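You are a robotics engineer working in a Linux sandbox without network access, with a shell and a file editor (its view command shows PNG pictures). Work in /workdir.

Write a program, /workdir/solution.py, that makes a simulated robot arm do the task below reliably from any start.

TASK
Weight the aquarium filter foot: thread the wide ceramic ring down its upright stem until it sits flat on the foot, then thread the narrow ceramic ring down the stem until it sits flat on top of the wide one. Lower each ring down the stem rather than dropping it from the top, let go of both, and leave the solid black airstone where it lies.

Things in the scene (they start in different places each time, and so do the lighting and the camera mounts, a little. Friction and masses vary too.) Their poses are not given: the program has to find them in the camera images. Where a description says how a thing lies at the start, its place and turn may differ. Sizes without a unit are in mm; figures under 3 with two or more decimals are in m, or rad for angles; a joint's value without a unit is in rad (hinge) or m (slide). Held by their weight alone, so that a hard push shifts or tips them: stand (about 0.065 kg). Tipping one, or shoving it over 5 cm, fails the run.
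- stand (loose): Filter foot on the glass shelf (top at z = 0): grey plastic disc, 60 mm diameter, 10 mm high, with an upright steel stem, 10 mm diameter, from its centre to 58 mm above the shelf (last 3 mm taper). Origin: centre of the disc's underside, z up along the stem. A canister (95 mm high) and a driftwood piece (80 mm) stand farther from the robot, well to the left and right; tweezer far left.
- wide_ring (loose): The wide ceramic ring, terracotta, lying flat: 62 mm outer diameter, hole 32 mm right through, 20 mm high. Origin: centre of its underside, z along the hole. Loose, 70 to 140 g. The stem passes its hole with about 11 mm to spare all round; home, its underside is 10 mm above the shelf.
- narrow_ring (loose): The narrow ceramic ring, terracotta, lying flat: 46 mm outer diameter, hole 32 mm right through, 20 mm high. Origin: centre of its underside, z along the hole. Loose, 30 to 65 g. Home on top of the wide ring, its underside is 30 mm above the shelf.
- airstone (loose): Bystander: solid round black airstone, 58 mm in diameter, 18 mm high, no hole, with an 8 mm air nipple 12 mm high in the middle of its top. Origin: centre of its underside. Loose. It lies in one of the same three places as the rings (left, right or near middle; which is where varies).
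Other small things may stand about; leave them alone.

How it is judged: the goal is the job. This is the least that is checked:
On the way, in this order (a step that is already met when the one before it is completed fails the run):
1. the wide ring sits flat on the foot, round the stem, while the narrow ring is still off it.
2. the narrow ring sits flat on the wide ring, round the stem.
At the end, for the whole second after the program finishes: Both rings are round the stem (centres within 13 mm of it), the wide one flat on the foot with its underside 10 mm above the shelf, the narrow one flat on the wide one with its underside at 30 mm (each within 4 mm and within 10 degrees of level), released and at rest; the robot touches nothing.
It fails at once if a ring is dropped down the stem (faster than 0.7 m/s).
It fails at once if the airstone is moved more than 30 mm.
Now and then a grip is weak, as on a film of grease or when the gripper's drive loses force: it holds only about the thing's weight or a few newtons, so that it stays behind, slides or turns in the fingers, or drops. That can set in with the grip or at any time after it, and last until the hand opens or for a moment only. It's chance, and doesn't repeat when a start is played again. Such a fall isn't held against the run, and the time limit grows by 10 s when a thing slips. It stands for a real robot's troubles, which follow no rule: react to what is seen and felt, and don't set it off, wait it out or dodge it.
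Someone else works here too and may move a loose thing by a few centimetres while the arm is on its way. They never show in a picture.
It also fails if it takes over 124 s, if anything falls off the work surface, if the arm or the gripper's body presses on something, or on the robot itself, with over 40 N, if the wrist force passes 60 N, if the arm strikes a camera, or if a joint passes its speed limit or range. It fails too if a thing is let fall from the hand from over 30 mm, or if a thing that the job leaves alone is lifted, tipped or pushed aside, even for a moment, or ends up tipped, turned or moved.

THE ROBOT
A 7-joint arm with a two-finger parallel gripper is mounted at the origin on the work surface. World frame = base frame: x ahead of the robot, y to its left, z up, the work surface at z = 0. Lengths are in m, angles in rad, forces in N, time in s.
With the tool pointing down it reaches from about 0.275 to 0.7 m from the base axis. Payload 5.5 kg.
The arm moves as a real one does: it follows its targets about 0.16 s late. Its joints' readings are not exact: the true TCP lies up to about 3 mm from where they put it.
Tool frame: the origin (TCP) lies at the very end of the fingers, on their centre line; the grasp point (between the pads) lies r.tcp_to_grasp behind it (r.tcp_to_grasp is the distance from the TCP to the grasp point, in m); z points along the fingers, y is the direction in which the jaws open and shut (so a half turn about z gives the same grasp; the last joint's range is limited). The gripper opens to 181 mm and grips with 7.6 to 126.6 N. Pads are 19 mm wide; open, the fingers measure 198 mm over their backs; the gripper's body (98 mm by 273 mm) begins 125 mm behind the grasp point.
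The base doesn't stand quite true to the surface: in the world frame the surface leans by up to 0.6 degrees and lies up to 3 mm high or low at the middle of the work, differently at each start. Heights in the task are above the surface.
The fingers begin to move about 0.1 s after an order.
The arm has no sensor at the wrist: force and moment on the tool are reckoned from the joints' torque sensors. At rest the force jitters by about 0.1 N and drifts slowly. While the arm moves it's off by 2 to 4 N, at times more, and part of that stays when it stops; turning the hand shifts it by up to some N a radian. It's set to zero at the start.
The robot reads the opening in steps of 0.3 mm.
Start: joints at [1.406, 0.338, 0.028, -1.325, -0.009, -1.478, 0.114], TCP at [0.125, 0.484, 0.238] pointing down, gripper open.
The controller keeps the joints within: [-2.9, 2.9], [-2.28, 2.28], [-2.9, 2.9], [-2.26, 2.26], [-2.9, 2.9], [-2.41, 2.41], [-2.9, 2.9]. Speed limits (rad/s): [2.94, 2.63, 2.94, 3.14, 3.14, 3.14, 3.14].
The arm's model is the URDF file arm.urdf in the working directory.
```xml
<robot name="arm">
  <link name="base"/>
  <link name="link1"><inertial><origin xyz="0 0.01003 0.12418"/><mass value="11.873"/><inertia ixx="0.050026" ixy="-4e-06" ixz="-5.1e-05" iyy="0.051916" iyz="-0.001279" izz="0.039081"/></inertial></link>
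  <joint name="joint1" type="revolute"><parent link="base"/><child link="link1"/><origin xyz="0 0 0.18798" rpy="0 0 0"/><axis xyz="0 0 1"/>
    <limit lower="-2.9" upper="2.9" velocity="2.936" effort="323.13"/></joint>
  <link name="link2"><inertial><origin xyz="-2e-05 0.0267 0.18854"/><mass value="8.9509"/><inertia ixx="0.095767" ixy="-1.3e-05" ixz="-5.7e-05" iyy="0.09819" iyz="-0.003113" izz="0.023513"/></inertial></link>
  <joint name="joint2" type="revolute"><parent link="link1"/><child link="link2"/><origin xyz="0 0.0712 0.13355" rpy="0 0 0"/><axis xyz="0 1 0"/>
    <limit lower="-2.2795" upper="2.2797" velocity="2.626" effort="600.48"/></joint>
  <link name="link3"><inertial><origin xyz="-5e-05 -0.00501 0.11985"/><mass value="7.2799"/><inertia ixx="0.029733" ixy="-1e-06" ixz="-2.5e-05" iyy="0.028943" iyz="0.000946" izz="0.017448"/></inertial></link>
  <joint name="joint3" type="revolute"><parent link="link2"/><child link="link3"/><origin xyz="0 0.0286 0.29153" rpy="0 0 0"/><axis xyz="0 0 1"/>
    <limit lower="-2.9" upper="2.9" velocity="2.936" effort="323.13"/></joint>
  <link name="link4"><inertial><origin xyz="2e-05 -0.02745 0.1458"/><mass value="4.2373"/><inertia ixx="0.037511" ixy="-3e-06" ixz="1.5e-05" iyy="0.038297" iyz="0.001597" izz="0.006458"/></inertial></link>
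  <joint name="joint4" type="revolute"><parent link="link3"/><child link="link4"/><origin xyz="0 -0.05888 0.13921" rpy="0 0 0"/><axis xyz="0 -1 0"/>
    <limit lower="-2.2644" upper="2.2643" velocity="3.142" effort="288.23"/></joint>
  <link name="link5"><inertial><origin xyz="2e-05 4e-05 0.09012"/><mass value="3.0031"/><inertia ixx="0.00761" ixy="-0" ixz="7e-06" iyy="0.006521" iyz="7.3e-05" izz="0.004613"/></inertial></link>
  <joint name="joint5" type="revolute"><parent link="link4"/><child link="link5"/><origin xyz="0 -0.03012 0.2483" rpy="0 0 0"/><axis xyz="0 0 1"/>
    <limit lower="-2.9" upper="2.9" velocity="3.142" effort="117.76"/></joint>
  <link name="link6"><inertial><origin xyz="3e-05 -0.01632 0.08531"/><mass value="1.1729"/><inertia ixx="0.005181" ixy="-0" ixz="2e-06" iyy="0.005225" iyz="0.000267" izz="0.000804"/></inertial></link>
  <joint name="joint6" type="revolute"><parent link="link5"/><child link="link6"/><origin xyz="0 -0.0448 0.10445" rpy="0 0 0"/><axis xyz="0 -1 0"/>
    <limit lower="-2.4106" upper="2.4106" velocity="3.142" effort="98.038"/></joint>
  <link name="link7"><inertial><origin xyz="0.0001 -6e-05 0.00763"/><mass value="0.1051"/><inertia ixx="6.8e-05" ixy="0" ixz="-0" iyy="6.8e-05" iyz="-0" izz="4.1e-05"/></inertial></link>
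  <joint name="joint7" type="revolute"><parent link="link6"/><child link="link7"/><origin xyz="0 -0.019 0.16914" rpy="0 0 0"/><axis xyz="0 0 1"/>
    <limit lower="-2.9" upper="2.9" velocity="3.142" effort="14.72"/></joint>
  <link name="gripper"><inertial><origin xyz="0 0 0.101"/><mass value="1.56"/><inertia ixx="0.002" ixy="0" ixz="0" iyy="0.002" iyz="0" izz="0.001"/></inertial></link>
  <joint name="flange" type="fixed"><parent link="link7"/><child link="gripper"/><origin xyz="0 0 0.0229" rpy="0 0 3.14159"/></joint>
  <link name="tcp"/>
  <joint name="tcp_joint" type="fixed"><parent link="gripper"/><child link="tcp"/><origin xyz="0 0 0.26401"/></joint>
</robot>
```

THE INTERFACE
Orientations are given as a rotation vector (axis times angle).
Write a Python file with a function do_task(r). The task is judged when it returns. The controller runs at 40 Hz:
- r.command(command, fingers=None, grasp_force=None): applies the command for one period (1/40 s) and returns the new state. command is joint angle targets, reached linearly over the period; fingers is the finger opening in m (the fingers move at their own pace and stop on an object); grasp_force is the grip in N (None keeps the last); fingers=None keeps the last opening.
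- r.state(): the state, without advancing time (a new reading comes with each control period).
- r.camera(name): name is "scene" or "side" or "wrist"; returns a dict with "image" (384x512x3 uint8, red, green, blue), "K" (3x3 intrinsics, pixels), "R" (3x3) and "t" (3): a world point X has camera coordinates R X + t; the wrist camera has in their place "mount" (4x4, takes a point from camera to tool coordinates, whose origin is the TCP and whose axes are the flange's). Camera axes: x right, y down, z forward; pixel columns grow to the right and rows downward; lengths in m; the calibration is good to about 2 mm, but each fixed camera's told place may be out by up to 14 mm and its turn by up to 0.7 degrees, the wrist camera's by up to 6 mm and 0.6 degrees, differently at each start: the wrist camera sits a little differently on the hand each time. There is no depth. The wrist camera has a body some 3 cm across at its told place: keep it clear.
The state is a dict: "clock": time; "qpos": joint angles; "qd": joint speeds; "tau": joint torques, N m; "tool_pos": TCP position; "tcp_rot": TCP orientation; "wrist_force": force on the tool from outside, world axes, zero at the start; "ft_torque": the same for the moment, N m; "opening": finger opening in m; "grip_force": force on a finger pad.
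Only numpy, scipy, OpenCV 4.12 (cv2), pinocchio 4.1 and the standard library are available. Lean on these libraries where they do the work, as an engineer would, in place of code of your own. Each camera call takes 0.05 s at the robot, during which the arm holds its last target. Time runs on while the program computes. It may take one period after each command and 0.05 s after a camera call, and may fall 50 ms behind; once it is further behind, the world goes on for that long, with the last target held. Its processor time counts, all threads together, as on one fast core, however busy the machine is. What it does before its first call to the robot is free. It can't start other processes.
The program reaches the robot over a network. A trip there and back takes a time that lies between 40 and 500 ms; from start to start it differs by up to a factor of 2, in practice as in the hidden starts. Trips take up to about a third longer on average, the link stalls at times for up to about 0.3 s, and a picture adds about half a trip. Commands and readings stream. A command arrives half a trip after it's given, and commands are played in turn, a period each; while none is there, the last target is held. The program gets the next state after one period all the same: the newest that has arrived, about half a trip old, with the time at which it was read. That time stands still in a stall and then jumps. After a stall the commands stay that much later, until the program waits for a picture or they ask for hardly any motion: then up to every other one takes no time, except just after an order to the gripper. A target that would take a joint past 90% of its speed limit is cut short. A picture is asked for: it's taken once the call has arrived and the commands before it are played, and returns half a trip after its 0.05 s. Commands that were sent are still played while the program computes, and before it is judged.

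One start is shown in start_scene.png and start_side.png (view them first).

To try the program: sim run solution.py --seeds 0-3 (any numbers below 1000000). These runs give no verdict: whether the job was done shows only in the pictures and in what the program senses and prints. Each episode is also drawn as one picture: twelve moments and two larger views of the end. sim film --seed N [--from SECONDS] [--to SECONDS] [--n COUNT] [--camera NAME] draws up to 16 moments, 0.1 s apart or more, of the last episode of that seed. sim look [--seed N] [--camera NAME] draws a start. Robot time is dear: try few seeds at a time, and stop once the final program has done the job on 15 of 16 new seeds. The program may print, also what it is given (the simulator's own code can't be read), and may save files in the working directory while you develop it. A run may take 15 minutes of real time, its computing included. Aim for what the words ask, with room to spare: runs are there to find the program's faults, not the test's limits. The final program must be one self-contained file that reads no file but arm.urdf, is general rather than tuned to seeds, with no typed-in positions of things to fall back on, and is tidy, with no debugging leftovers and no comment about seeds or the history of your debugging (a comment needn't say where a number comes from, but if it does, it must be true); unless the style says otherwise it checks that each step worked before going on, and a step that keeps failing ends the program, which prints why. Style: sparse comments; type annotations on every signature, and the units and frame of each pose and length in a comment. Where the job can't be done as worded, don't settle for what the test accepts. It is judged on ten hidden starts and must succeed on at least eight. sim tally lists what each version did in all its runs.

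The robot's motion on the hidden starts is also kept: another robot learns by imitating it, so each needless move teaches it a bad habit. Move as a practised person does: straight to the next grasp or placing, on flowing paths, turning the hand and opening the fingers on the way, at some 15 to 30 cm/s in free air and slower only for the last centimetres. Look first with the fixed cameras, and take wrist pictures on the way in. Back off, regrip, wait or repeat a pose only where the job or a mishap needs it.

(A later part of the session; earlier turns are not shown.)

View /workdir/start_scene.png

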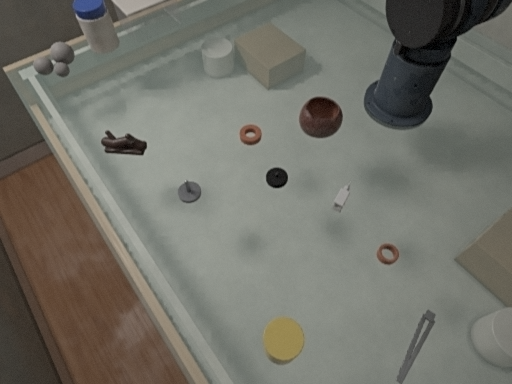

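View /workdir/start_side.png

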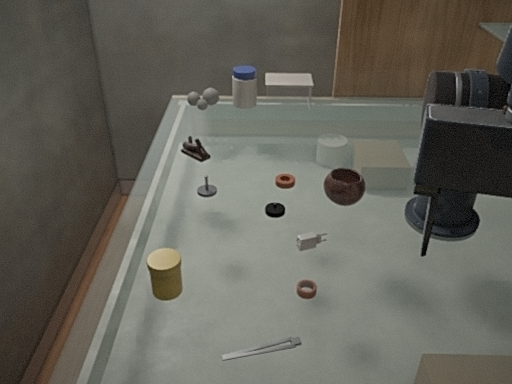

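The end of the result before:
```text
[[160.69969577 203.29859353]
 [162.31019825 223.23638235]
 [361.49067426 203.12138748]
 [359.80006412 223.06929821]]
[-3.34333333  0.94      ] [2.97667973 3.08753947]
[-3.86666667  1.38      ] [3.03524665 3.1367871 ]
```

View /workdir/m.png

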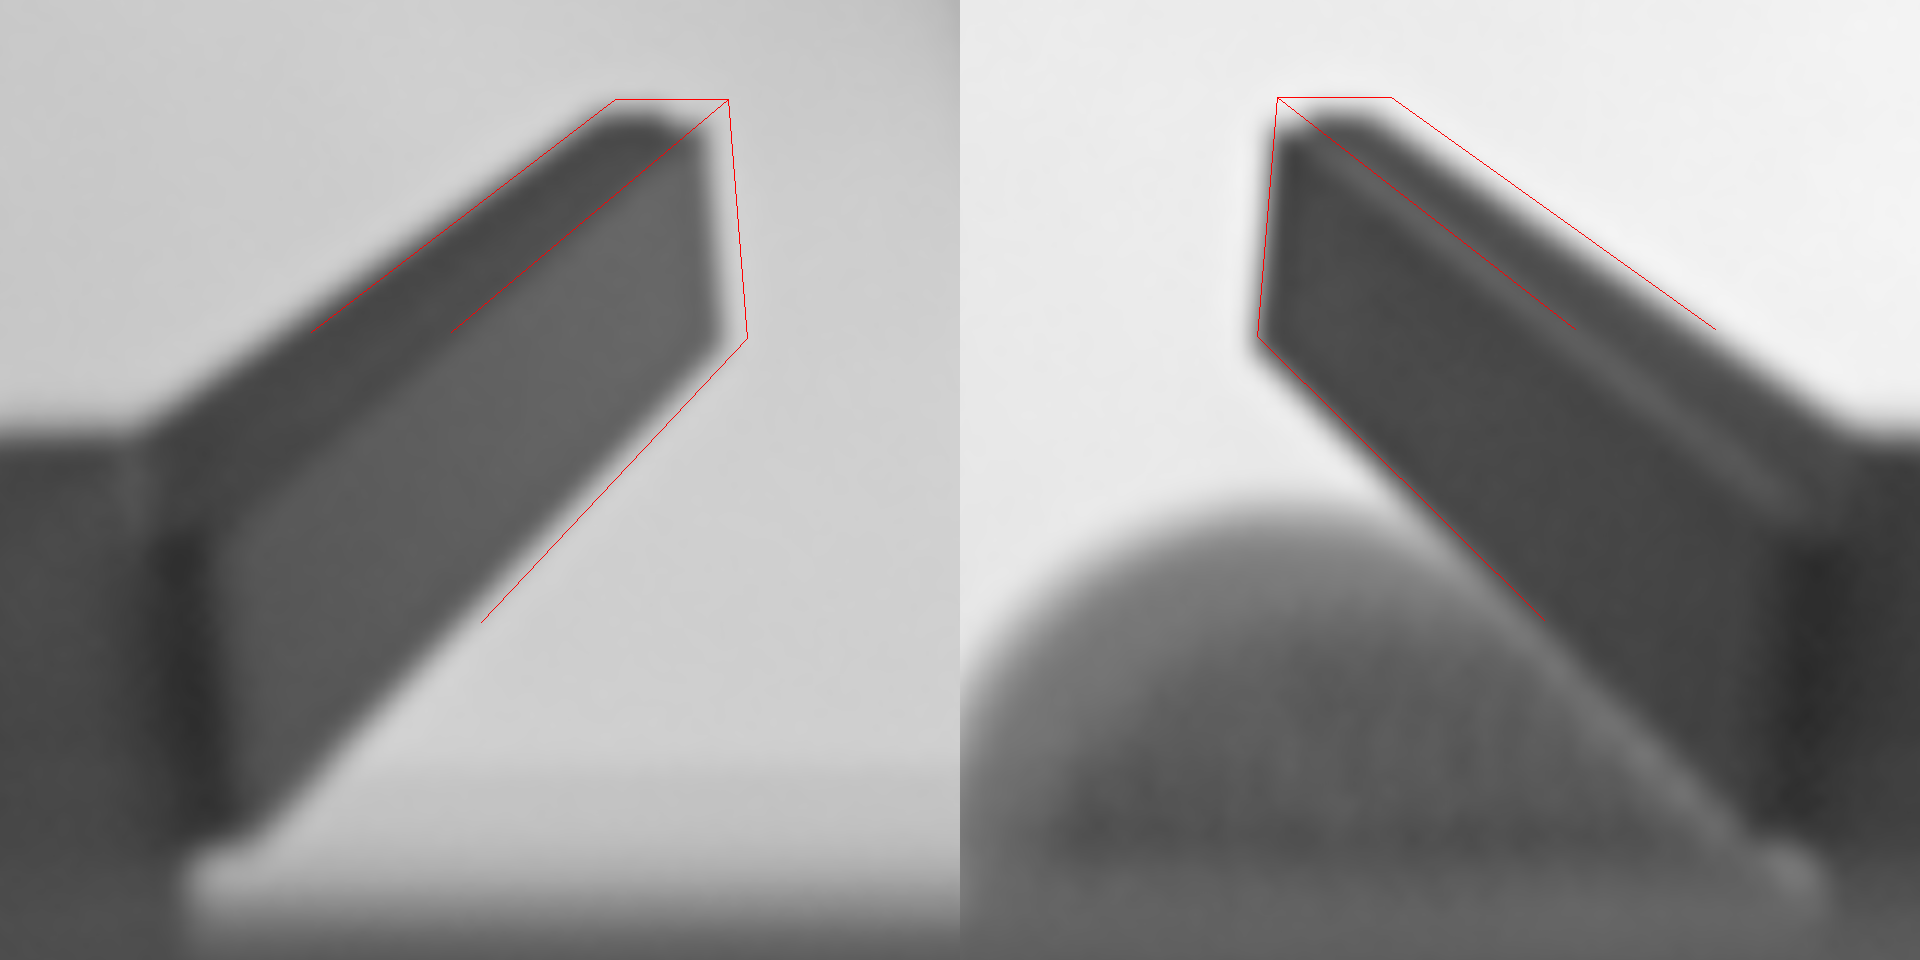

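```bash
cd /workdir; cat > t2.py <<'E'
import cv2,numpy as np,pickle,glob,time
D=pickle.load(open(sorted(glob.glob('data/p*'))[0],'rb'))
st=0.002
def top(c,ch,z,o,n):
    P=c['K']@np.c_[c['R'],c['t']]
    H=P@np.array([[st,0,o[0]],[0,st,o[1]],[0,0,z],[0,0,1]])
    return cv2.warpPerspective(ch,H,n,flags=cv2.INTER_LINEAR|cv2.WARP_INVERSE_MAP,borderMode=cv2.BORDER_REPLICATE)
def score(c,ch,r,h,tau,o=(0.15,-0.5),n=(320,500)):
    a=top(c,ch,h,o,n); b=np.minimum(a,top(c,ch,0,o,n))
    S=0;I=0
    for t in np.arange(24)*np.pi/12:
        d=np.array([np.cos(t),np.sin(t)])
        def sh(im,rr): return cv2.warpAffine(im,np.c_[np.eye(2),np.round(d*rr/st)],n,flags=cv2.INTER_NEAREST|cv2.WARP_INVERSE_MAP,borderMode=cv2.BORDER_REPLICATE)
        cc=sh(a,r-0.004)-sh(b,r+0.005); I=I+cc/24
        S=S+np.clip(cc/tau,-1,1)/24
    return S+0.01*I,I
def peaks(S,k):
    S=S.copy();out=[]
    for i in range(k):
        _,v,_,p=cv2.minMaxLoc(S); out.append((v,p)); cv2.circle(S,p,20,-1,-1)
    return out
for cam in('scene','side'):
  c=D[cam]
  for s in range(1,31):
    im=cv2.GaussianBlur(cv2.imread(f'looks/{cam}_{s}.png').astype('f4'),(0,0),.6)+8
    red=np.log(im[...,2]/im[...,1]); dark=-np.log(im[...,2])
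    line=f'{cam} {s:2d}';t=time.time()
    for nm,ch,r,h,tau,k in(('W',red,.031,.02,.2,2),('N',red,.023,.02,.2,2),('S',dark-np.clip(red-.1,0,1)*2,.03,.01,.12,4)):
        S,I=score(c,ch,r,h,tau)
        line+=f' |{nm} '+' '.join(f'{v:.2f}({I[p[1],p[0]]:.2f})'+(f'[{.15+p[0]*st:.2f},{-.5+p[1]*st:.2f}]' if i<k-1 else '') for i,(v,p) in enumerate(peaks(S,k)))
    print(line)
print(time.time()-t)
E
python3 t2.py
```

```text
scene  1 |W 1.00(0.30)[0.50,0.21] 0.74(0.19) |N 1.00(0.25)[0.46,0.08] 0.75(0.17) |S 1.02(1.53)[0.50,-0.28] 1.01(0.54)[0.69,0.15] 0.94(0.44)[0.28,0.27] 0.91(0.42)
scene  2 |W 0.99(0.26)[0.46,-0.19] 0.72(0.18) |N 1.00(0.26)[0.48,0.12] 0.88(0.19) |S 1.01(1.26)[0.49,0.24] 1.00(0.45)[0.70,-0.02] 0.95(0.38)[0.26,0.25] 0.92(0.43)
scene  3 |W 1.00(0.26)[0.49,0.10] 0.72(0.15) |N 0.98(0.23)[0.59,-0.16] 0.69(0.15) |S 1.01(1.15)[0.45,0.25] 1.00(0.33)[0.69,-0.05] 0.94(0.29)[0.26,0.26] 0.91(0.48)
scene  4 |W 0.99(0.22)[0.63,0.21] 0.48(0.10) |N 0.87(0.18)[0.54,-0.05] 0.57(0.12) |S 1.01(0.89)[0.60,-0.27] 1.00(0.47)[0.69,-0.07] 0.91(0.22)[0.15,0.21] 0.86(0.35)
scene  5 |W 1.00(0.27)[0.52,-0.22] 0.89(0.23) |N 1.00(0.26)[0.40,0.20] 0.83(0.23) |S 1.01(1.21)[0.45,0.07] 1.00(0.49)[0.71,0.04] 0.86(0.40)[0.66,-0.28] 0.80(0.13)
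scene  6 |W 0.99(0.26)[0.48,-0.19] 0.62(0.13) |N 0.96(0.21)[0.54,0.13] 0.81(0.22) |S 1.01(0.99)[0.59,0.28] 1.00(0.39)[0.61,0.06] 0.95(0.42)[0.68,-0.35] 0.90(0.31)
scene  7 |W 1.00(0.26)[0.53,0.04] 0.57(0.12) |N 0.97(0.23)[0.65,-0.20] 0.59(0.12) |S 1.01(1.09)[0.50,0.27] 1.01(0.50)[0.56,0.15] 0.90(0.33)[0.71,-0.38] 0.78(0.24)
scene  8 |W 0.77(0.16)[0.50,-0.15] 0.37(0.07) |N 0.83(0.17)[0.60,-0.10] 0.72(0.16) |S 1.01(1.01)[0.60,0.26] 0.99(0.27)[0.54,0.20] 0.87(0.27)[0.31,0.28] 0.85(0.23)
scene  9 |W 1.00(0.30)[0.42,0.19] 0.61(0.13) |N 0.98(0.24)[0.36,-0.29] 0.74(0.19) |S 1.01(1.18)[0.41,0.02] 1.00(0.36)[0.69,0.04] 0.83(0.28)[0.74,-0.30] 0.61(0.28)
scene 10 |W 0.92(0.22)[0.38,-0.26] 0.43(0.09) |N 0.85(0.17)[0.43,0.05] 0.77(0.19) |S 1.01(0.95)[0.52,0.24] 1.00(0.29)[0.69,0.03] 0.95(0.36)[0.29,0.29] 0.93(0.36)
scene 11 |W 0.84(0.21)[0.23,-0.12] 0.83(0.20) |N 0.93(0.21)[0.46,0.16] 0.76(0.15) |S 1.01(1.30)[0.58,-0.25] 1.00(0.47)[0.53,-0.11] 0.94(0.40)[0.69,-0.35] 0.94(0.47)
scene 12 |W 1.00(0.26)[0.56,0.12] 0.75(0.19) |N 0.79(0.17)[0.56,0.12] 0.69(0.17) |S 1.01(1.22)[0.57,-0.19] 1.00(0.45)[0.58,0.01] 0.99(0.31)[0.30,0.28] 0.98(0.41)
scene 13 |W 1.00(0.26)[0.44,0.17] 0.76(0.20) |N 0.98(0.23)[0.59,-0.26] 0.81(0.21) |S 1.01(1.28)[0.49,0.03] 1.00(0.46)[0.72,0.05] 0.75(0.13)[0.23,-0.11] 0.69(0.16)
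scene 14 |W 0.94(0.22)[0.54,-0.31] 0.42(0.08) |N 0.89(0.18)[0.49,0.15] 0.77(0.18) |S 1.01(0.80)[0.49,0.28] 1.00(0.38)[0.57,0.06] 0.96(0.49)[0.70,-0.37] 0.87(0.22)
scene 15 |W 0.99(0.28)[0.42,-0.32] 0.84(0.23) |N 1.00(0.31)[0.51,0.19] 0.91(0.29) |S 1.01(1.44)[0.46,0.04] 1.01(0.51)[0.56,0.07] 0.99(0.52)[0.20,0.26] 0.98(0.63)
scene 16 |W 1.00(0.30)[0.62,0.30] 0.78(0.20) |N 0.93(0.23)[0.48,-0.08] 0.73(0.20) |S 1.01(1.43)[0.44,-0.18] 1.00(0.39)[0.54,0.05] 1.00(0.40)[0.25,0.26] 0.97(0.61)
scene 17 |W 1.00(0.28)[0.50,0.06] 0.88(0.21) |N 1.00(0.26)[0.50,0.27] 0.76(0.17) |S 1.01(1.33)[0.60,-0.30] 1.00(0.50)[0.61,-0.09] 0.99(0.59)[0.21,0.22] 0.93(0.40)
scene 18 |W 1.00(0.25)[0.51,0.14] 0.49(0.10) |N 0.97(0.20)[0.61,0.30] 0.66(0.13) |S 1.01(1.21)[0.50,-0.29] 1.00(0.35)[0.53,-0.03] 0.92(0.17)[0.27,0.26] 0.89(0.42)
scene 19 |W 1.00(0.27)[0.53,0.25] 0.75(0.18) |N 0.98(0.26)[0.55,0.01] 0.76(0.20) |S 1.01(1.35)[0.48,-0.17] 1.00(0.38)[0.72,0.07] 1.00(0.31)[0.28,0.26] 0.98(0.64)
scene 20 |W 0.96(0.24)[0.59,-0.32] 0.81(0.23) |N 0.88(0.20)[0.52,-0.15] 0.85(0.23) |S 1.01(1.34)[0.52,0.17] 1.00(0.48)[0.56,0.00] 0.97(0.61)[0.72,-0.32] 0.96(0.27)
scene 21 |W 1.00(0.30)[0.45,-0.13] 0.65(0.13) |N 1.00(0.27)[0.58,-0.26] 0.83(0.24) |S 1.01(1.20)[0.52,0.30] 1.00(0.46)[0.70,-0.05] 0.95(0.37)[0.72,-0.33] 0.84(0.27)
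scene 22 |W 0.91(0.21)[0.45,-0.28] 0.57(0.11) |N 0.89(0.18)[0.62,0.34] 0.86(0.18) |S 1.01(0.69)[0.44,0.02] 1.00(0.41)[0.65,0.02] 0.91(0.38)[0.72,-0.29] 0.74(0.22)
scene 23 |W 0.98(0.23)[0.53,0.01] 0.51(0.10) |N 1.00(0.24)[0.63,0.34] 0.74(0.15) |S 1.01(0.94)[0.54,-0.18] 1.00(0.32)[0.59,0.15] 0.94(0.49)[0.74,-0.33] 0.89(0.23)
scene 24 |W 1.00(0.27)[0.57,0.18] 0.72(0.18) |N 0.99(0.24)[0.44,-0.12] 0.75(0.16) |S 1.01(1.28)[0.49,-0.03] 1.00(0.34)[0.57,-0.08] 0.94(0.65)[0.18,0.29] 0.92(0.37)
scene 25 |W 0.97(0.25)[0.43,-0.21] 0.82(0.23) |N 0.98(0.27)[0.57,-0.05] 0.93(0.20) |S 1.01(1.15)[0.51,0.22] 1.01(0.79)[0.22,0.25] 1.00(0.41)[0.69,-0.04] 0.97(0.51)
scene 26 |W 1.00(0.26)[0.53,-0.04] 0.76(0.19) |N 0.99(0.28)[0.44,0.34] 0.75(0.16) |S 1.01(1.39)[0.53,-0.20] 1.00(0.50)[0.65,-0.06] 0.98(0.53)[0.71,-0.24] 0.77(0.37)
scene 27 |W 1.00(0.24)[0.51,0.18] 0.73(0.17) |N 0.96(0.21)[0.60,0.10] 0.83(0.17) |S 1.01(1.11)[0.51,-0.13] 1.00(0.42)[0.63,0.01] 0.90(0.58)[0.23,0.24] 0.84(0.39)
scene 28 |W 1.00(0.24)[0.60,-0.01] 0.48(0.10) |N 0.90(0.19)[0.62,-0.31] 0.62(0.13) |S 1.01(0.89)[0.46,0.22] 1.00(0.38)[0.62,0.14] 0.89(0.37)[0.76,-0.34] 0.88(0.22)
scene 29 |W 1.00(0.28)[0.47,-0.03] 0.74(0.16) |N 1.00(0.29)[0.41,0.26] 0.90(0.20) |S 1.01(1.12)[0.45,-0.25] 1.00(0.44)[0.72,0.12] 0.75(0.22)[0.15,0.03] 0.72(0.29)
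scene 30 |W 1.00(0.29)[0.47,0.39] 0.83(0.23) |N 0.93(0.22)[0.60,-0.12] 0.80(0.19) |S 1.02(1.51)[0.48,-0.04] 1.00(0.39)[0.69,-0.05] 0.99(0.51)[0.21,0.22] 0.99(0.31)
side  1 |W 1.00(0.34)[0.51,0.22] 0.92(0.24) |N 1.00(0.40)[0.47,0.11] 1.00(0.33) |S 1.01(1.44)[0.51,-0.24] 1.01(1.12)[0.23,0.11] 1.01(0.58)[0.69,0.16] 0.97(0.40)
side  2 |W 0.95(0.27)[0.48,-0.17] 0.77(0.17) |N 1.00(0.31)[0.49,0.13] 0.94(0.23) |S 1.01(1.18)[0.50,0.24] 1.00(0.39)[0.72,-0.01] 0.90(0.24)[0.74,-0.29] 0.85(0.28)
side  3 |W 0.98(0.28)[0.53,0.13] 0.72(0.15) |N 0.99(0.29)[0.62,-0.11] 0.93(0.20) |S 1.01(1.24)[0.49,0.27] 0.99(0.26)[0.72,-0.01] 0.98(0.22)[0.31,-0.15] 0.93(0.28)
side  4 |W 0.98(0.25)[0.65,0.27] 0.57(0.12) |N 0.94(0.22)[0.56,0.01] 0.79(0.22) |S 1.01(0.87)[0.62,-0.22] 1.00(0.46)[0.71,-0.01] 0.98(0.25)[0.31,-0.19] 0.93(0.22)
side  5 |W 0.94(0.28)[0.56,-0.16] 0.82(0.20) |N 1.00(0.35)[0.42,0.22] 0.96(0.23) |S 1.01(1.21)[0.48,0.10] 1.00(0.44)[0.73,0.09] 1.00(0.35)[0.72,-0.19] 0.84(0.22)
side  6 |W 0.98(0.32)[0.51,-0.08] 0.94(0.21) |N 1.00(0.39)[0.55,0.20] 0.99(0.30) |S 1.02(1.76)[0.61,0.33] 1.01(0.63)[0.63,0.13] 0.98(0.37)[0.72,-0.25] 0.98(0.81)
side  7 |W 0.94(0.26)[0.56,0.02] 0.75(0.17) |N 1.00(0.29)[0.70,-0.22] 0.85(0.23) |S 1.01(1.21)[0.53,0.24] 1.01(0.52)[0.60,0.13] 1.00(0.32)[0.30,-0.26] 0.94(0.36)
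side  8 |W 0.83(0.18)[0.48,-0.13] 0.54(0.11) |N 0.89(0.21)[0.58,-0.08] 0.83(0.19) |S 1.01(0.90)[0.60,0.26] 1.00(0.32)[0.53,0.21] 0.90(0.41)[0.74,-0.29] 0.89(0.39)
side  9 |W 0.97(0.27)[0.43,0.21] 0.62(0.13) |N 0.94(0.24)[0.39,-0.26] 0.83(0.24) |S 1.01(0.85)[0.43,0.03] 1.00(0.28)[0.71,0.06] 0.99(0.32)[0.77,-0.25] 0.73(0.23)
side 10 |W 0.84(0.21)[0.43,-0.19] 0.56(0.11) |N 0.91(0.21)[0.46,0.09] 0.83(0.19) |S 1.01(0.54)[0.54,0.27] 1.00(0.32)[0.25,-0.15] 1.00(0.28)[0.72,0.08] 0.89(0.24)
side 11 |W 0.88(0.19)[0.49,0.07] 0.60(0.12) |N 0.87(0.19)[0.47,0.16] 0.72(0.16) |S 1.01(0.69)[0.63,-0.26] 1.00(0.37)[0.56,-0.12] 0.88(0.35)[0.75,-0.35] 0.83(0.26)
side 12 |W 0.98(0.27)[0.25,-0.22] 0.86(0.25) |N 1.00(0.34)[0.24,-0.22] 0.99(0.32) |S 1.02(1.53)[0.59,-0.24] 0.98(0.25)[0.60,-0.03] 0.97(0.46)[0.26,0.27] 0.94(0.74)
side 13 |W 1.00(0.29)[0.44,0.21] 0.81(0.17) |N 0.99(0.28)[0.56,-0.22] 0.96(0.23) |S 1.01(1.25)[0.49,0.06] 1.00(0.39)[0.72,0.08] 0.85(0.16)[0.28,-0.17] 0.84(0.29)
side 14 |W 0.97(0.29)[0.58,-0.22] 0.97(0.25) |N 1.00(0.43)[0.52,0.20] 1.00(0.30) |S 1.02(1.59)[0.51,0.32] 1.01(0.51)[0.60,0.11] 1.00(0.40)[0.28,0.29] 0.97(0.61)
side 15 |W 0.98(0.33)[0.44,-0.25] 0.94(0.24) |N 1.00(0.46)[0.51,0.22] 1.00(0.30) |S 1.02(1.59)[0.47,0.06] 1.01(0.54)[0.56,0.10] 1.00(0.92)[0.23,0.15] 0.98(0.54)
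side 16 |W 1.00(0.34)[0.28,-0.22] 0.96(0.26) |N 1.00(0.40)[0.29,-0.23] 1.00(0.32) |S 1.02(1.61)[0.50,-0.20] 1.01(0.67)[0.77,-0.33] 1.00(0.45)[0.58,0.05] 0.97(0.58)
side 17 |W 1.00(0.30)[0.49,0.08] 0.92(0.23) |N 1.00(0.38)[0.50,0.30] 0.99(0.26) |S 1.01(1.16)[0.58,-0.29] 1.00(0.45)[0.61,-0.07] 0.98(0.54)[0.22,0.17] 0.96(0.83)
side 18 |W 1.00(0.35)[0.51,0.15] 0.94(0.23) |N 1.00(0.39)[0.61,0.31] 0.97(0.27) |S 1.01(1.35)[0.50,-0.29] 1.00(0.43)[0.53,-0.02] 1.00(0.46)[0.30,0.22] 0.98(0.71)
side 19 |W 0.96(0.24)[0.29,-0.15] 0.92(0.29) |N 1.00(0.39)[0.58,0.04] 1.00(0.34) |S 1.01(1.49)[0.51,-0.15] 1.01(0.63)[0.29,0.13] 1.00(0.48)[0.76,0.09] 0.97(0.44)
side 20 |W 1.00(0.29)[0.28,-0.23] 0.96(0.30) |N 1.00(0.36)[0.27,-0.23] 1.00(0.32) |S 1.02(1.53)[0.57,0.18] 1.01(0.56)[0.60,0.01] 1.00(0.64)[0.24,0.09] 0.99(0.41)
side 21 |W 0.97(0.26)[0.47,-0.03] 0.91(0.23) |N 1.00(0.32)[0.59,-0.17] 0.97(0.33) |S 1.01(1.42)[0.54,0.35] 1.01(1.27)[0.27,0.15] 1.00(0.42)[0.71,0.02] 1.00(0.34)
side 22 |W 0.84(0.21)[0.48,-0.28] 0.55(0.11) |N 0.95(0.21)[0.62,0.36] 0.84(0.20) |S 1.01(0.76)[0.45,0.01] 1.00(0.41)[0.67,0.03] 1.00(0.39)[0.29,-0.19] 0.97(0.28)
side 23 |W 0.95(0.30)[0.54,-0.04] 0.95(0.24) |N 1.00(0.43)[0.63,0.32] 1.00(0.29) |S 1.01(1.28)[0.57,-0.26] 1.00(0.39)[0.61,0.12] 0.95(0.40)[0.25,0.07] 0.91(0.34)
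side 24 |W 1.00(0.29)[0.58,0.15] 0.80(0.16) |N 1.00(0.30)[0.47,-0.14] 0.88(0.27) |S 1.01(1.16)[0.52,-0.06] 1.00(0.35)[0.60,-0.10] 0.93(0.29)[0.26,0.26] 0.90(0.17)
side 25 |W 0.86(0.19)[0.42,-0.23] 0.57(0.12) |N 0.90(0.21)[0.56,-0.06] 0.85(0.22) |S 1.01(0.90)[0.49,0.21] 0.97(0.24)[0.26,-0.22] 0.97(0.28)[0.69,-0.04] 0.95(0.29)
side 26 |W 0.96(0.27)[0.53,-0.02] 0.89(0.21) |N 1.00(0.42)[0.44,0.34] 0.99(0.25) |S 1.01(1.27)[0.53,-0.18] 1.01(0.52)[0.64,-0.04] 0.97(0.43)[0.73,-0.21] 0.89(0.34)
side 27 |W 0.99(0.27)[0.51,0.16] 0.95(0.23) |N 1.00(0.32)[0.60,0.08] 1.00(0.25) |S 1.01(1.29)[0.51,-0.17] 1.00(0.44)[0.63,-0.02] 1.00(0.54)[0.27,0.10] 0.95(0.36)
side 28 |W 0.96(0.32)[0.61,0.00] 0.96(0.23) |N 1.00(0.29)[0.28,-0.18] 1.00(0.31) |S 1.02(1.53)[0.47,0.23] 1.00(0.49)[0.63,0.15] 0.98(0.51)[0.78,-0.32] 0.93(0.29)
side 29 |W 0.93(0.25)[0.47,-0.06] 0.67(0.15) |N 1.00(0.25)[0.40,0.24] 0.81(0.19) |S 1.01(0.78)[0.46,-0.29] 1.00(0.27)[0.74,0.10] 0.97(0.22)[0.29,-0.21] 0.84(0.27)
side 30 |W 1.00(0.32)[0.25,-0.19] 0.91(0.23) |N 1.00(0.39)[0.25,-0.20] 0.97(0.28) |S 1.02(1.69)[0.47,-0.03] 1.01(1.03)[0.25,0.11] 1.00(0.49)[0.68,-0.03] 0.99(0.46)
0.02634453773498535
```

```bash
cd /workdir; cat > v0.py <<'E'
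from __future__ import annotations
from dataclasses import dataclass
from typing import Any, Callable
import cv2, numpy as np, pinocchio as pin
from scipy.interpolate import BSpline
from scipy.ndimage import uniform_filter1d
from scipy.spatial.transform import Rotation
cv2.setNumThreads(1)
DT=0.025
UP=np.array([0,0,1.])
@dataclass(frozen=True)
class Shape:
    name:str; radius:float; height:float; hole:float=0.
WIDE=Shape('wide',.031,.02,.016);NARROW=Shape('narrow',.023,.02,.016);FOOT=Shape('foot',.03,.01);STONE=Shape('stone',.029,.018)
def circle(n):
    a=np.arange(n)*2*np.pi/n
    return np.c_[np.cos(a),np.sin(a),np.zeros(n)]
class View:
    def __init__(s,image,K,R,t):
        s.K,s.R,s.t=K,R,t; s.eye=-R.T@t
        rgb=cv2.GaussianBlur(image.astype('f4'),(0,0),.6)+8
        s.red=np.log(rgb[...,0]/rgb[...,1]); s.dark=-np.log(rgb[...,0])
    def project(s,P):
        c=(P@s.R.T+s.t)@s.K.T; return c[...,:2]/c[...,2:]
    def cast(s,uv,z):
        d=s.R.T@np.linalg.solve(s.K,[*uv,1]); return s.eye+d*(z-s.eye[2])/d[2]
    def top(s,ch,corner,n,st):
        H=s.K@np.c_[s.R,s.t]@np.array([[st,0,corner[0]],[0,st,corner[1]],[0,0,corner[2]],[0,0,1]])
        return cv2.warpPerspective(ch,H,(n,n),flags=cv2.INTER_LINEAR|cv2.WARP_INVERSE_MAP,borderMode=cv2.BORDER_REPLICATE)
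def match(v,sh,p):
    ch=v.red if sh.hole else v.dark
    ends=lambda r:[v.project(p+circle(32)*r+UP*z) for z in(0,sh.height)]
    w=np.vstack(ends(sh.radius+.012)); lo=np.floor(w.min(0)).astype(int); n=np.ceil(w.max(0)).astype(int)-lo+1
    def fill(uv):
        m=np.zeros(n[::-1]*4,'u1'); cv2.fillConvexPoly(m,cv2.convexHull(np.round(((uv-lo)*4+1.5)*16).astype('i4')),255,shift=4); return m
    m=fill(np.vstack(ends(sh.radius)))
    if sh.hole: a,b=ends(sh.hole); m&=~(fill(a)&fill(b))
    T=cv2.GaussianBlur(cv2.resize(m,tuple(n),interpolation=cv2.INTER_AREA).astype('f4'),(0,0),.9)
    k=max(3,int(n.max()//8))
    patch=cv2.getRectSubPix(ch,tuple(n+2*k),tuple(lo+(n-1)/2))
    _,sc,_,at=cv2.minMaxLoc(cv2.matchTemplate(patch,T,cv2.TM_CCOEFF_NORMED))
    win=patch[at[1]:at[1]+n[1],at[0]:at[0]+n[0]]
    con=float(np.median(win[T>200])-np.median(win[T<30])) if (T>200).any() else 0
    return sc,v.cast(v.project(p)+np.array(at)-k,p[2]),con
def find(v,sh,c,half,k=6):
    st=.002; m=int((sh.radius+.012)/st); n=int(2*half/st)+2*m+1
    corner=c+[-half-m*st,-half-m*st,sh.height/2]
    top=v.top(v.red if sh.hole else v.dark,corner,n,st)
    r=np.hypot(*np.mgrid[-m:m+1,-m:m+1])*st
    T=((r<=sh.radius)&(r>=sh.hole*.8)).astype('f4')
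    S=cv2.matchTemplate(top,T,cv2.TM_CCOEFF_NORMED)*np.clip(cv2.matchTemplate(top,(T-T.mean())/T.sum()/(1-T.mean()),cv2.TM_CCORR)/.1,0,1)
    out=[]
    for i in range(k):
        _,s,_,at=cv2.minMaxLoc(S)
        if s<.3: break
        cv2.circle(S,at,12,0,-1)
        p=c+[at[0]*st-half,at[1]*st-half,0]
        out.append(match(v,sh,p))
    return sorted(out,key=lambda a:-a[0])
def down(yaw):
    c,s=np.cos(yaw),np.sin(yaw); return np.array([[c,s,0],[s,-c,0],[0,0,-1.]])
class Arm:
    def __init__(s,r):
        s.r=r; s.model=pin.buildModelFromUrdf('arm.urdf'); s.data=s.model.createData(); s.f=s.model.getFrameId('tcp')
        s.state=r.state(); s.q=np.array(s.state['qpos']); s.pos=np.array(s.state['tool_pos'])
        R=Rotation.from_rotvec(s.state['tcp_rot']).as_matrix(); s.yaw=np.arctan2(R[1,0],R[0,0])
    def step(s,p,yaw,**kw):
        q=s.q.copy()
        for _ in range(3):
            J=pin.computeFrameJacobian(s.model,s.data,q,s.f,pin.LOCAL_WORLD_ALIGNED); M=pin.updateFramePlacement(s.model,s.data,s.f)
            e=np.r_[p-M.translation,pin.log3(down(yaw)@M.rotation.T)]
            idx=[0,1,3,4,5,6]; J=J[:,idx]
            q[idx]+=J.T@np.linalg.solve(J@J.T+1e-6*np.eye(6),e)
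        s.q,s.pos,s.yaw=q,p,yaw; s.state=s.r.command(q,**kw)
    def hold(s,t,**kw):
        for _ in range(round(t/DT)): s.step(s.pos,s.yaw,**kw)
    def move(s,pts,yaw=None,v=.27,slow=0,vs=.03,**kw):
        P=np.array([s.pos,*pts]); k=min(2,len(P)-1)
        C=BSpline(np.r_[[0]*k,np.linspace(0,1,len(P)-k+1),[1]*k],P,k)(np.linspace(0,1,300))
        d=np.r_[0,np.cumsum(np.linalg.norm(np.diff(C,axis=0),axis=1))]
        V=np.minimum(v,np.sqrt(2*.7*np.minimum(d,d[-1]-d)))
        if slow: V=np.minimum(V,np.sqrt(vs**2+2*.4*np.maximum(d[-1]-slow-d,0)))
        t=np.r_[0,np.cumsum(np.diff(d)/((V[1:]+V[:-1])/2))]
        u=uniform_filter1d(np.interp(np.arange(-3*DT,t[-1]+4*DT,DT),t,d),7,mode='nearest')
        y0=s.yaw; y1=y0 if yaw is None else yaw
        for x in u:
            f=x/d[-1]; s.step(np.array([np.interp(x,d,C[:,i]) for i in range(3)]),y0+(y1-y0)*f*f*(3-2*f),**kw)
    def look(s,name):
        if name=='wrist': s.hold(.2)
        c=s.r.camera(name); s.state=s.r.state()
        if name!='wrist': return View(c['image'],c['K'],c['R'],c['t'])
        T=np.eye(4);T[:3,:3]=down(s.yaw);T[:3,3]=s.pos; T=np.linalg.inv(T@c['mount'])
        return View(c['image'],c['K'],T[:3,:3],T[:3,3])
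def do_task(r):
    np.set_printoptions(precision=4,suppress=True)
    a=Arm(r); v=a.look('scene'); a.look('side'); r.camera('wrist')
    c=np.array([.5,0,0]); pos={sh:find(v,sh,c,.45)[0][1] for sh in(WIDE,NARROW)}
    f=[x for x in find(v,FOOT,c,.45,10) if v.red[tuple(np.round(v.project(x[1]+[.022,0,.01]))[::-1].astype(int))]<.15][:2]
    stand=min(f,key=lambda x:x[2])[1]; print(pos,f)
    for sh,z in((WIDE,.01),(NARROW,.03)):
        p=pos[sh]; yaw=np.arctan2(p[1],p[0])
        mid=(a.pos+p)/2; mid[:2]*=max(1,.42/np.hypot(*mid[:2])); mid[2]=max(a.pos[2]-.03,.12)
        a.move(([a.pos+UP*.09] if z>.02 else [])+[mid,p+UP*.13,p+UP*.085],yaw,fingers=2*sh.radius+.035)
        w=a.look('wrist'); x=find(w,sh,p,.07)[0]; print(sh.name,x); p=x[1]
        a.move([p+UP*.06,p+UP*.04,p+UP*.008],slow=.012,vs=.05)
        a.hold(1.2,fingers=0.,grasp_force=15.); print(a.state['opening'],a.state['grip_force'])
        d=stand-p; d/=np.linalg.norm(d); yaw=np.arctan2(stand[1],stand[0])
        a.move([p+UP*.06,p+UP*.095,stand-d*.07+UP*.095],yaw)
        w=a.look('wrist'); x=find(w,FOOT if z<.02 else WIDE,stand+UP*(z-.01),.06); print(x)
        stand=x[0][1]*[1,1,0]
        a.move([stand+UP*.095,stand+UP*.08]); w=a.look('wrist')
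        a.move([stand+UP*(z+.005)],v=.12,slow=.012,vs=.012)
        a.hold(.7); print('F',a.state['wrist_force'])
        a.hold(.7,fingers=2*sh.radius+.03)
    a.move([a.pos+UP*.09,a.pos+[-.05,0,.09]]); a.look('wrist'); a.look('side'); a.look('scene')
E
cat > rec.py <<'E'
import sys,os,pickle,time,importlib,traceback
sys.path.insert(0,'/workdir')
import numpy as np
NAME=open('/workdir/which').read().strip()
mod=importlib.import_module(NAME)
class Rec:
    def __init__(s,r): s.r=r; s.log=[]; s.tcp_to_grasp=r.tcp_to_grasp
    def state(s):
        x=s.r.state(); s.log.append(('state',x)); return x
    def command(s,q,fingers=None,grasp_force=None):
        x=s.r.command(q,fingers=fingers,grasp_force=grasp_force); s.log.append(('cmd',x,np.array(q),fingers,grasp_force)); return x
    def camera(s,n):
        x=s.r.camera(n); s.log.append(('cam',s.r.state(),n,x)); return x
def do_task(r):
    R=Rec(r)
    try: mod.do_task(R)
    finally:
        f=f'data/{NAME}_{int(time.time())%100000}_{os.getpid()}.pkl'; pickle.dump(R.log,open(f,'wb')); print('LOG',f)
E
cat > t3.py <<'E'
from v0 import *
import pickle,glob,time
D=pickle.load(open(sorted(glob.glob('data/p*'))[0],'rb'))
for cam in('scene','side'):
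  c=D[cam]
  for s in range(1,31):
    t=time.process_time();v=View(cv2.imread(f'looks/{cam}_{s}.png')[...,::-1],c['K'],c['R'],c['t'])
    line=f'{cam} {s:2d}'
    for sh,k in((WIDE,2),(NARROW,2),(FOOT,4)):
        line+=f' |{sh.name[0]} '+' '.join(f'{a:.2f}({con:.2f})'+(f'[{p[0]:.2f},{p[1]:.2f}]' if i<k-1 else '') for i,(a,p,con) in enumerate(find(v,sh,np.array([.5,0,0]),.45,8)[:k]))
    print(line)
print(time.process_time()-t)
E
python3 t3.py
```

```text
scene  1 |w 0.97(0.36)[0.50,0.21] 0.71(0.15) |n 0.93(0.28)[0.46,0.08] 0.74(0.33) |f 0.97(1.54)[0.49,-0.28] 0.96(0.55)[0.69,0.15] 0.74(0.89)[0.77,-0.33] 0.70(0.23)
scene  2 |w 0.96(0.34)[0.46,-0.19] 0.73(0.15) |n 0.96(0.27)[0.47,0.11] 0.91(0.33) |f 0.94(1.36)[0.48,0.23] 0.93(0.47)[0.70,-0.03] 0.77(0.17)[0.46,-0.20] 0.72(1.31)
scene  3 |w 0.97(0.32)[0.49,0.10] 0.76(0.15) |n 0.96(0.26)[0.59,-0.17] 0.82(0.30) |f 0.95(1.23)[0.45,0.24] 0.93(0.36)[0.69,-0.05] 0.74(0.72)[0.70,-0.34] 0.67(0.08)
scene  4 |w 0.97(0.27)[0.63,0.21] 0.73(0.10) |n 0.96(0.19)[0.54,-0.05] 0.77(0.26) |f 0.96(0.49)[0.69,-0.07] 0.96(0.92)[0.60,-0.28] 0.83(0.10)[0.79,-0.14] 0.71(0.86)
scene  5 |w 0.97(0.35)[0.52,-0.23] 0.75(0.17) |n 0.97(0.28)[0.40,0.20] 0.85(0.32) |f 0.95(0.48)[0.71,0.03] 0.95(1.24)[0.45,0.07] 0.89(0.12)[0.56,0.01] 0.78(0.65)
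scene  6 |w 0.96(0.33)[0.48,-0.19] 0.74(0.11) |n 0.97(0.21)[0.53,0.13] 0.85(0.31) |f 0.96(0.44)[0.61,0.06] 0.96(1.04)[0.58,0.28] 0.75(0.97)[0.69,-0.36] 0.63(0.18)
scene  7 |w 0.98(0.33)[0.52,0.04] 0.80(0.18) |n 0.98(0.26)[0.65,-0.21] 0.77(0.29) |f 0.98(1.08)[0.49,0.27] 0.96(0.50)[0.56,0.15] 0.85(0.10)[0.48,0.18] 0.70(0.79)
scene  8 |w 0.94(0.20)[0.49,-0.16] 0.71(0.08) |n 0.94(0.17)[0.59,-0.10] 0.90(0.20) |f 0.96(0.98)[0.60,0.26] 0.86(0.07)[0.66,0.04] 0.81(0.27)[0.53,0.20] 0.71(0.24)
scene  9 |w 0.97(0.36)[0.42,0.19] 0.78(0.20) |n 0.96(0.29)[0.36,-0.30] 0.81(0.34) |f 0.95(1.08)[0.41,0.02] 0.92(0.34)[0.69,0.04] 0.86(0.08)[0.53,-0.03] 0.86(0.11)
scene 10 |w 0.98(0.29)[0.38,-0.27] 0.75(0.10) |n 0.96(0.18)[0.42,0.04] 0.84(0.25) |f 0.97(0.91)[0.52,0.24] 0.94(0.29)[0.69,0.03] 0.75(0.22)[0.38,-0.27] 0.72(0.67)
scene 11 |w 0.94(0.22)[0.47,0.07] 0.69(0.12) |n 0.93(0.20)[0.45,0.15] 0.84(0.22) |f 0.93(1.25)[0.58,-0.25] 0.93(0.45)[0.52,-0.11] 0.90(0.08)[0.66,0.20] 0.89(0.11)
scene 12 |w 0.95(0.32)[0.56,0.12] 0.74(0.08) |n 0.96(0.13)[0.49,0.01] 0.85(0.31) |f 0.93(1.31)[0.57,-0.20] 0.90(0.44)[0.58,0.01] 0.83(0.07)[0.63,0.23] 0.77(0.14)
scene 13 |w 0.95(0.32)[0.43,0.16] 0.72(0.14) |n 0.94(0.25)[0.58,-0.27] 0.86(0.32) |f 0.94(0.45)[0.72,0.05] 0.93(1.38)[0.49,0.02] 0.86(0.10)[0.51,0.11] 0.86(0.09)
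scene 14 |w 0.97(0.27)[0.54,-0.32] 0.75(0.11) |n 0.97(0.20)[0.49,0.15] 0.86(0.26) |f 0.97(0.37)[0.57,0.06] 0.97(0.81)[0.48,0.28] 0.91(0.09)[0.50,-0.14] 0.87(0.10)
scene 15 |w 0.95(0.37)[0.42,-0.33] 0.74(0.17) |n 0.96(0.31)[0.51,0.18] 0.84(0.34) |f 0.96(1.37)[0.46,0.03] 0.96(0.51)[0.56,0.07] 0.88(0.08)[0.43,-0.12] 0.74(1.28)
scene 16 |w 0.97(0.35)[0.62,0.30] 0.71(0.12) |n 0.93(0.22)[0.47,-0.08] 0.74(0.33) |f 0.94(1.33)[0.44,-0.18] 0.91(0.36)[0.53,0.05] 0.84(0.09)[0.48,0.34] 0.81(0.19)
scene 17 |w 0.97(0.34)[0.49,0.06] 0.73(0.26) |n 0.93(0.26)[0.49,0.27] 0.83(0.32) |f 0.96(1.40)[0.60,-0.30] 0.96(0.50)[0.61,-0.09] 0.88(0.08)[0.61,0.02] 0.87(0.11)
scene 18 |w 0.97(0.30)[0.51,0.14] 0.72(0.10) |n 0.97(0.20)[0.61,0.30] 0.81(0.29) |f 0.95(1.21)[0.50,-0.30] 0.93(0.33)[0.53,-0.03] 0.72(0.21)[0.51,0.14] 0.71(0.88)
scene 19 |w 0.97(0.33)[0.53,0.25] 0.70(0.13) |n 0.93(0.24)[0.55,0.00] 0.80(0.31) |f 0.93(1.21)[0.48,-0.18] 0.87(0.37)[0.72,0.07] 0.84(0.10)[0.78,0.26] 0.74(1.24)
scene 20 |w 0.95(0.30)[0.59,-0.33] 0.73(0.11) |n 0.92(0.19)[0.51,-0.15] 0.88(0.30) |f 0.94(1.38)[0.52,0.17] 0.93(0.43)[0.55,-0.00] 0.85(0.10)[0.71,0.16] 0.76(0.30)
scene 21 |w 0.98(0.38)[0.44,-0.13] 0.78(0.20) |n 0.97(0.29)[0.58,-0.26] 0.83(0.35) |f 0.94(1.30)[0.51,0.30] 0.94(0.46)[0.70,-0.05] 0.67(0.78)[0.72,-0.33] 0.65(0.15)
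scene 22 |w 0.94(0.28)[0.45,-0.28] 0.68(0.07) |n 0.96(0.18)[0.62,0.34] 0.94(0.28) |f 0.94(0.80)[0.44,0.02] 0.92(0.44)[0.65,0.02] 0.82(0.23)[0.44,-0.29] 0.73(0.76)
scene 23 |w 0.96(0.30)[0.53,0.01] 0.68(0.10) |n 0.97(0.25)[0.63,0.34] 0.86(0.28) |f 0.95(0.97)[0.54,-0.19] 0.93(0.34)[0.60,0.15] 0.92(0.13)[0.50,0.14] 0.87(0.11)
scene 24 |w 0.98(0.32)[0.57,0.18] 0.77(0.17) |n 0.97(0.27)[0.44,-0.12] 0.76(0.30) |f 0.97(1.31)[0.49,-0.03] 0.92(0.37)[0.57,-0.08] 0.86(0.13)[0.44,0.09] 0.71(1.40)
scene 25 |w 0.92(0.32)[0.42,-0.22] 0.73(0.19) |n 0.92(0.33)[0.42,-0.22] 0.92(0.25) |f 0.93(1.25)[0.51,0.22] 0.88(0.37)[0.69,-0.04] 0.87(0.10)[0.64,0.14] 0.85(0.10)
scene 26 |w 0.96(0.32)[0.53,-0.05] 0.67(0.11) |n 0.92(0.25)[0.43,0.34] 0.84(0.30) |f 0.95(0.48)[0.64,-0.06] 0.94(1.34)[0.53,-0.20] 0.88(0.11)[0.81,0.02] 0.88(0.09)
scene 27 |w 0.95(0.31)[0.51,0.18] 0.70(0.10) |n 0.95(0.22)[0.59,0.10] 0.86(0.31) |f 0.93(0.40)[0.62,0.01] 0.92(1.24)[0.51,-0.13] 0.88(0.09)[0.43,-0.02] 0.80(0.16)
scene 28 |w 0.98(0.29)[0.60,-0.02] 0.77(0.13) |n 0.96(0.21)[0.61,-0.32] 0.81(0.27) |f 0.98(0.87)[0.46,0.22] 0.94(0.38)[0.62,0.14] 0.84(0.09)[0.53,0.18] 0.73(0.43)
scene 29 |w 0.96(0.36)[0.47,-0.03] 0.70(0.15) |n 0.95(0.30)[0.40,0.25] 0.89(0.35) |f 0.94(0.45)[0.72,0.12] 0.94(1.33)[0.45,-0.25] 0.75(0.13)[0.69,0.32] 0.68(0.73)
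scene 30 |w 0.97(0.33)[0.47,0.39] 0.71(0.12) |n 0.92(0.20)[0.60,-0.13] 0.78(0.32) |f 0.95(1.46)[0.48,-0.04] 0.90(0.36)[0.69,-0.05] 0.87(0.09)[0.53,0.17] 0.86(0.12)
side  1 |w 0.93(0.40)[0.51,0.22] 0.75(0.21) |n 0.92(0.40)[0.47,0.09] 0.87(0.38) |f 0.95(0.59)[0.69,0.16] 0.94(1.53)[0.51,-0.25] 0.84(0.74)[0.25,-0.22] 0.83(0.45)
side  2 |w 0.95(0.40)[0.47,-0.19] 0.94(0.40) |n 0.95(0.36)[0.49,0.12] 0.94(0.38) |f 0.95(1.21)[0.50,0.24] 0.94(0.41)[0.72,-0.02] 0.88(0.08)[0.67,0.07] 0.82(0.09)
side  3 |w 0.94(0.37)[0.53,0.13] 0.77(0.22) |n 0.93(0.36)[0.62,-0.12] 0.92(0.36) |f 0.93(1.14)[0.49,0.26] 0.78(0.29)[0.73,-0.01] 0.75(1.40)[0.28,0.15] 0.74(0.57)
side  4 |w 0.96(0.29)[0.65,0.26] 0.76(0.17) |n 0.94(0.25)[0.56,-0.00] 0.87(0.29) |f 0.95(0.95)[0.62,-0.23] 0.92(0.48)[0.71,-0.02] 0.80(0.36)[0.65,0.26] 0.73(0.38)
side  5 |w 0.94(0.41)[0.57,-0.18] 0.93(0.40) |n 0.95(0.39)[0.57,-0.17] 0.94(0.38) |f 0.94(1.18)[0.48,0.09] 0.91(0.45)[0.73,0.08] 0.86(0.08)[0.52,0.19] 0.83(0.09)
side  6 |w 0.89(0.43)[0.51,-0.11] 0.73(0.22) |n 0.93(0.45)[0.51,-0.10] 0.92(0.44) |f 0.93(0.62)[0.63,0.13] 0.92(1.52)[0.61,0.33] 0.76(0.30)[0.51,-0.11] 0.72(0.49)
side  7 |w 0.98(0.35)[0.56,0.01] 0.97(0.35) |n 0.95(0.36)[0.70,-0.23] 0.88(0.32) |f 0.94(1.15)[0.53,0.24] 0.91(0.52)[0.60,0.12] 0.87(0.10)[0.44,0.30] 0.86(0.09)
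side  8 |w 0.93(0.27)[0.48,-0.15] 0.93(0.26) |n 0.94(0.26)[0.48,-0.15] 0.93(0.25) |f 0.96(0.88)[0.60,0.26] 0.87(0.37)[0.53,0.21] 0.82(0.41)[0.48,-0.15] 0.76(0.36)
side  9 |w 0.96(0.33)[0.43,0.20] 0.92(0.33) |n 0.95(0.31)[0.39,-0.27] 0.89(0.31) |f 0.95(0.85)[0.43,0.03] 0.85(0.28)[0.71,0.05] 0.84(0.08)[0.74,0.15] 0.68(0.17)
side 10 |w 0.94(0.30)[0.43,-0.21] 0.93(0.30) |n 0.95(0.29)[0.43,-0.20] 0.95(0.24) |f 0.95(0.53)[0.54,0.26] 0.92(0.29)[0.72,0.07] 0.84(0.26)[0.43,-0.21] 0.83(0.55)
side 11 |w 0.96(0.24)[0.49,0.06] 0.70(0.14) |n 0.94(0.20)[0.47,0.15] 0.87(0.22) |f 0.96(0.80)[0.63,-0.27] 0.95(0.44)[0.56,-0.13] 0.87(0.08)[0.67,0.18] 0.78(0.36)
side 12 |w 0.80(0.20)[0.56,0.08] 0.70(0.27) |n 0.85(0.30)[0.50,-0.04] 0.79(0.27) |f 0.90(1.45)[0.59,-0.24] 0.83(0.08)[0.55,0.36] 0.81(0.09)[0.55,0.17] 0.71(0.49)
side 13 |w 0.95(0.37)[0.44,0.21] 0.77(0.21) |n 0.94(0.35)[0.56,-0.23] 0.91(0.36) |f 0.94(1.29)[0.49,0.06] 0.93(0.43)[0.72,0.08] 0.89(0.16)[0.74,0.40] 0.87(0.09)
side 14 |w 0.88(0.37)[0.59,-0.24] 0.73(0.14) |n 0.92(0.40)[0.59,-0.24] 0.90(0.39) |f 0.90(1.28)[0.51,0.31] 0.88(0.47)[0.60,0.11] 0.81(0.46)[0.58,-0.25] 0.74(0.07)
side 15 |w 0.89(0.39)[0.44,-0.27] 0.83(0.39) |n 0.91(0.41)[0.44,-0.27] 0.88(0.40) |f 0.89(1.30)[0.47,0.06] 0.88(0.50)[0.56,0.10] 0.85(0.09)[0.50,0.39] 0.84(0.09)
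side 16 |w 0.86(0.31)[0.66,0.30] 0.74(0.39) |n 0.86(0.31)[0.52,-0.10] 0.80(0.39) |f 0.91(1.46)[0.50,-0.20] 0.86(0.09)[0.58,0.39] 0.86(0.10)[0.50,0.18] 0.80(0.35)
side 17 |w 0.96(0.40)[0.49,0.07] 0.95(0.40) |n 0.96(0.39)[0.50,0.28] 0.88(0.37) |f 0.95(1.25)[0.58,-0.29] 0.94(0.49)[0.61,-0.08] 0.87(0.09)[0.64,0.05] 0.79(0.14)
side 18 |w 0.93(0.43)[0.51,0.14] 0.69(0.20) |n 0.91(0.35)[0.61,0.30] 0.91(0.42) |f 0.91(1.37)[0.50,-0.29] 0.91(0.47)[0.53,-0.03] 0.80(0.43)[0.51,0.14] 0.72(0.30)
side 19 |w 0.85(0.26)[0.57,0.27] 0.75(0.23) |n 0.86(0.34)[0.58,0.02] 0.81(0.32) |f 0.87(1.20)[0.51,-0.15] 0.85(0.11)[0.51,0.20] 0.84(0.10)[0.75,0.42] 0.84(0.40)
side 20 |w 0.90(0.37)[0.64,-0.33] 0.86(0.38) |n 0.89(0.38)[0.65,-0.32] 0.89(0.34) |f 0.92(1.33)[0.57,0.17] 0.91(0.53)[0.60,0.00] 0.77(0.47)[0.57,-0.16] 0.71(0.95)
side 21 |w 0.91(0.40)[0.47,-0.05] 0.75(0.24) |n 0.93(0.40)[0.47,-0.05] 0.92(0.40) |f 0.91(1.24)[0.54,0.34] 0.87(0.91)[0.28,-0.17] 0.81(1.83)[0.27,0.15] 0.81(0.11)
side 22 |w 0.96(0.30)[0.48,-0.30] 0.95(0.30) |n 0.96(0.22)[0.63,0.35] 0.94(0.28) |f 0.97(0.81)[0.45,0.01] 0.94(0.42)[0.67,0.03] 0.86(0.08)[0.53,0.16] 0.85(0.55)
side 23 |w 0.94(0.37)[0.54,-0.06] 0.74(0.30) |n 0.89(0.37)[0.64,0.31] 0.88(0.35) |f 0.89(1.18)[0.57,-0.27] 0.89(0.12)[0.43,0.24] 0.86(0.36)[0.61,0.11] 0.80(0.09)
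side 24 |w 0.97(0.39)[0.58,0.15] 0.80(0.27) |n 0.96(0.38)[0.47,-0.15] 0.95(0.39) |f 0.96(1.23)[0.52,-0.07] 0.94(0.10)[0.55,0.24] 0.92(0.39)[0.60,-0.10] 0.82(0.08)
side 25 |w 0.95(0.28)[0.42,-0.26] 0.95(0.28) |n 0.95(0.25)[0.56,-0.07] 0.93(0.27) |f 0.95(0.89)[0.49,0.21] 0.82(0.43)[0.42,-0.25] 0.76(0.38)[0.56,-0.08] 0.74(0.26)
side 26 |w 0.89(0.36)[0.53,-0.04] 0.74(0.22) |n 0.91(0.37)[0.53,-0.03] 0.91(0.39) |f 0.91(1.25)[0.53,-0.19] 0.86(0.46)[0.64,-0.05] 0.82(0.09)[0.74,0.17] 0.80(0.39)
side 27 |w 0.95(0.36)[0.51,0.15] 0.92(0.36) |n 0.93(0.32)[0.60,0.07] 0.87(0.34) |f 0.90(1.21)[0.51,-0.17] 0.90(0.42)[0.63,-0.03] 0.75(0.81)[0.27,-0.24] 0.72(0.14)
side 28 |w 0.92(0.37)[0.61,-0.01] 0.79(0.24) |n 0.89(0.36)[0.62,-0.32] 0.88(0.37) |f 0.92(1.31)[0.47,0.23] 0.86(0.44)[0.63,0.14] 0.76(1.12)[0.78,-0.35] 0.72(0.85)
side 29 |w 0.97(0.34)[0.47,-0.06] 0.95(0.34) |n 0.97(0.31)[0.40,0.24] 0.92(0.32) |f 0.97(0.91)[0.46,-0.30] 0.88(0.09)[0.63,0.20] 0.86(0.33)[0.74,0.10] 0.69(0.41)
side 30 |w 0.90(0.25)[0.45,0.39] 0.70(0.19) |n 0.84(0.26)[0.59,-0.11] 0.81(0.26) |f 0.90(1.45)[0.47,-0.04] 0.86(0.11)[0.64,0.32] 0.76(0.32)[0.68,-0.04] 0.74(0.50)
0.028609749999999767
```

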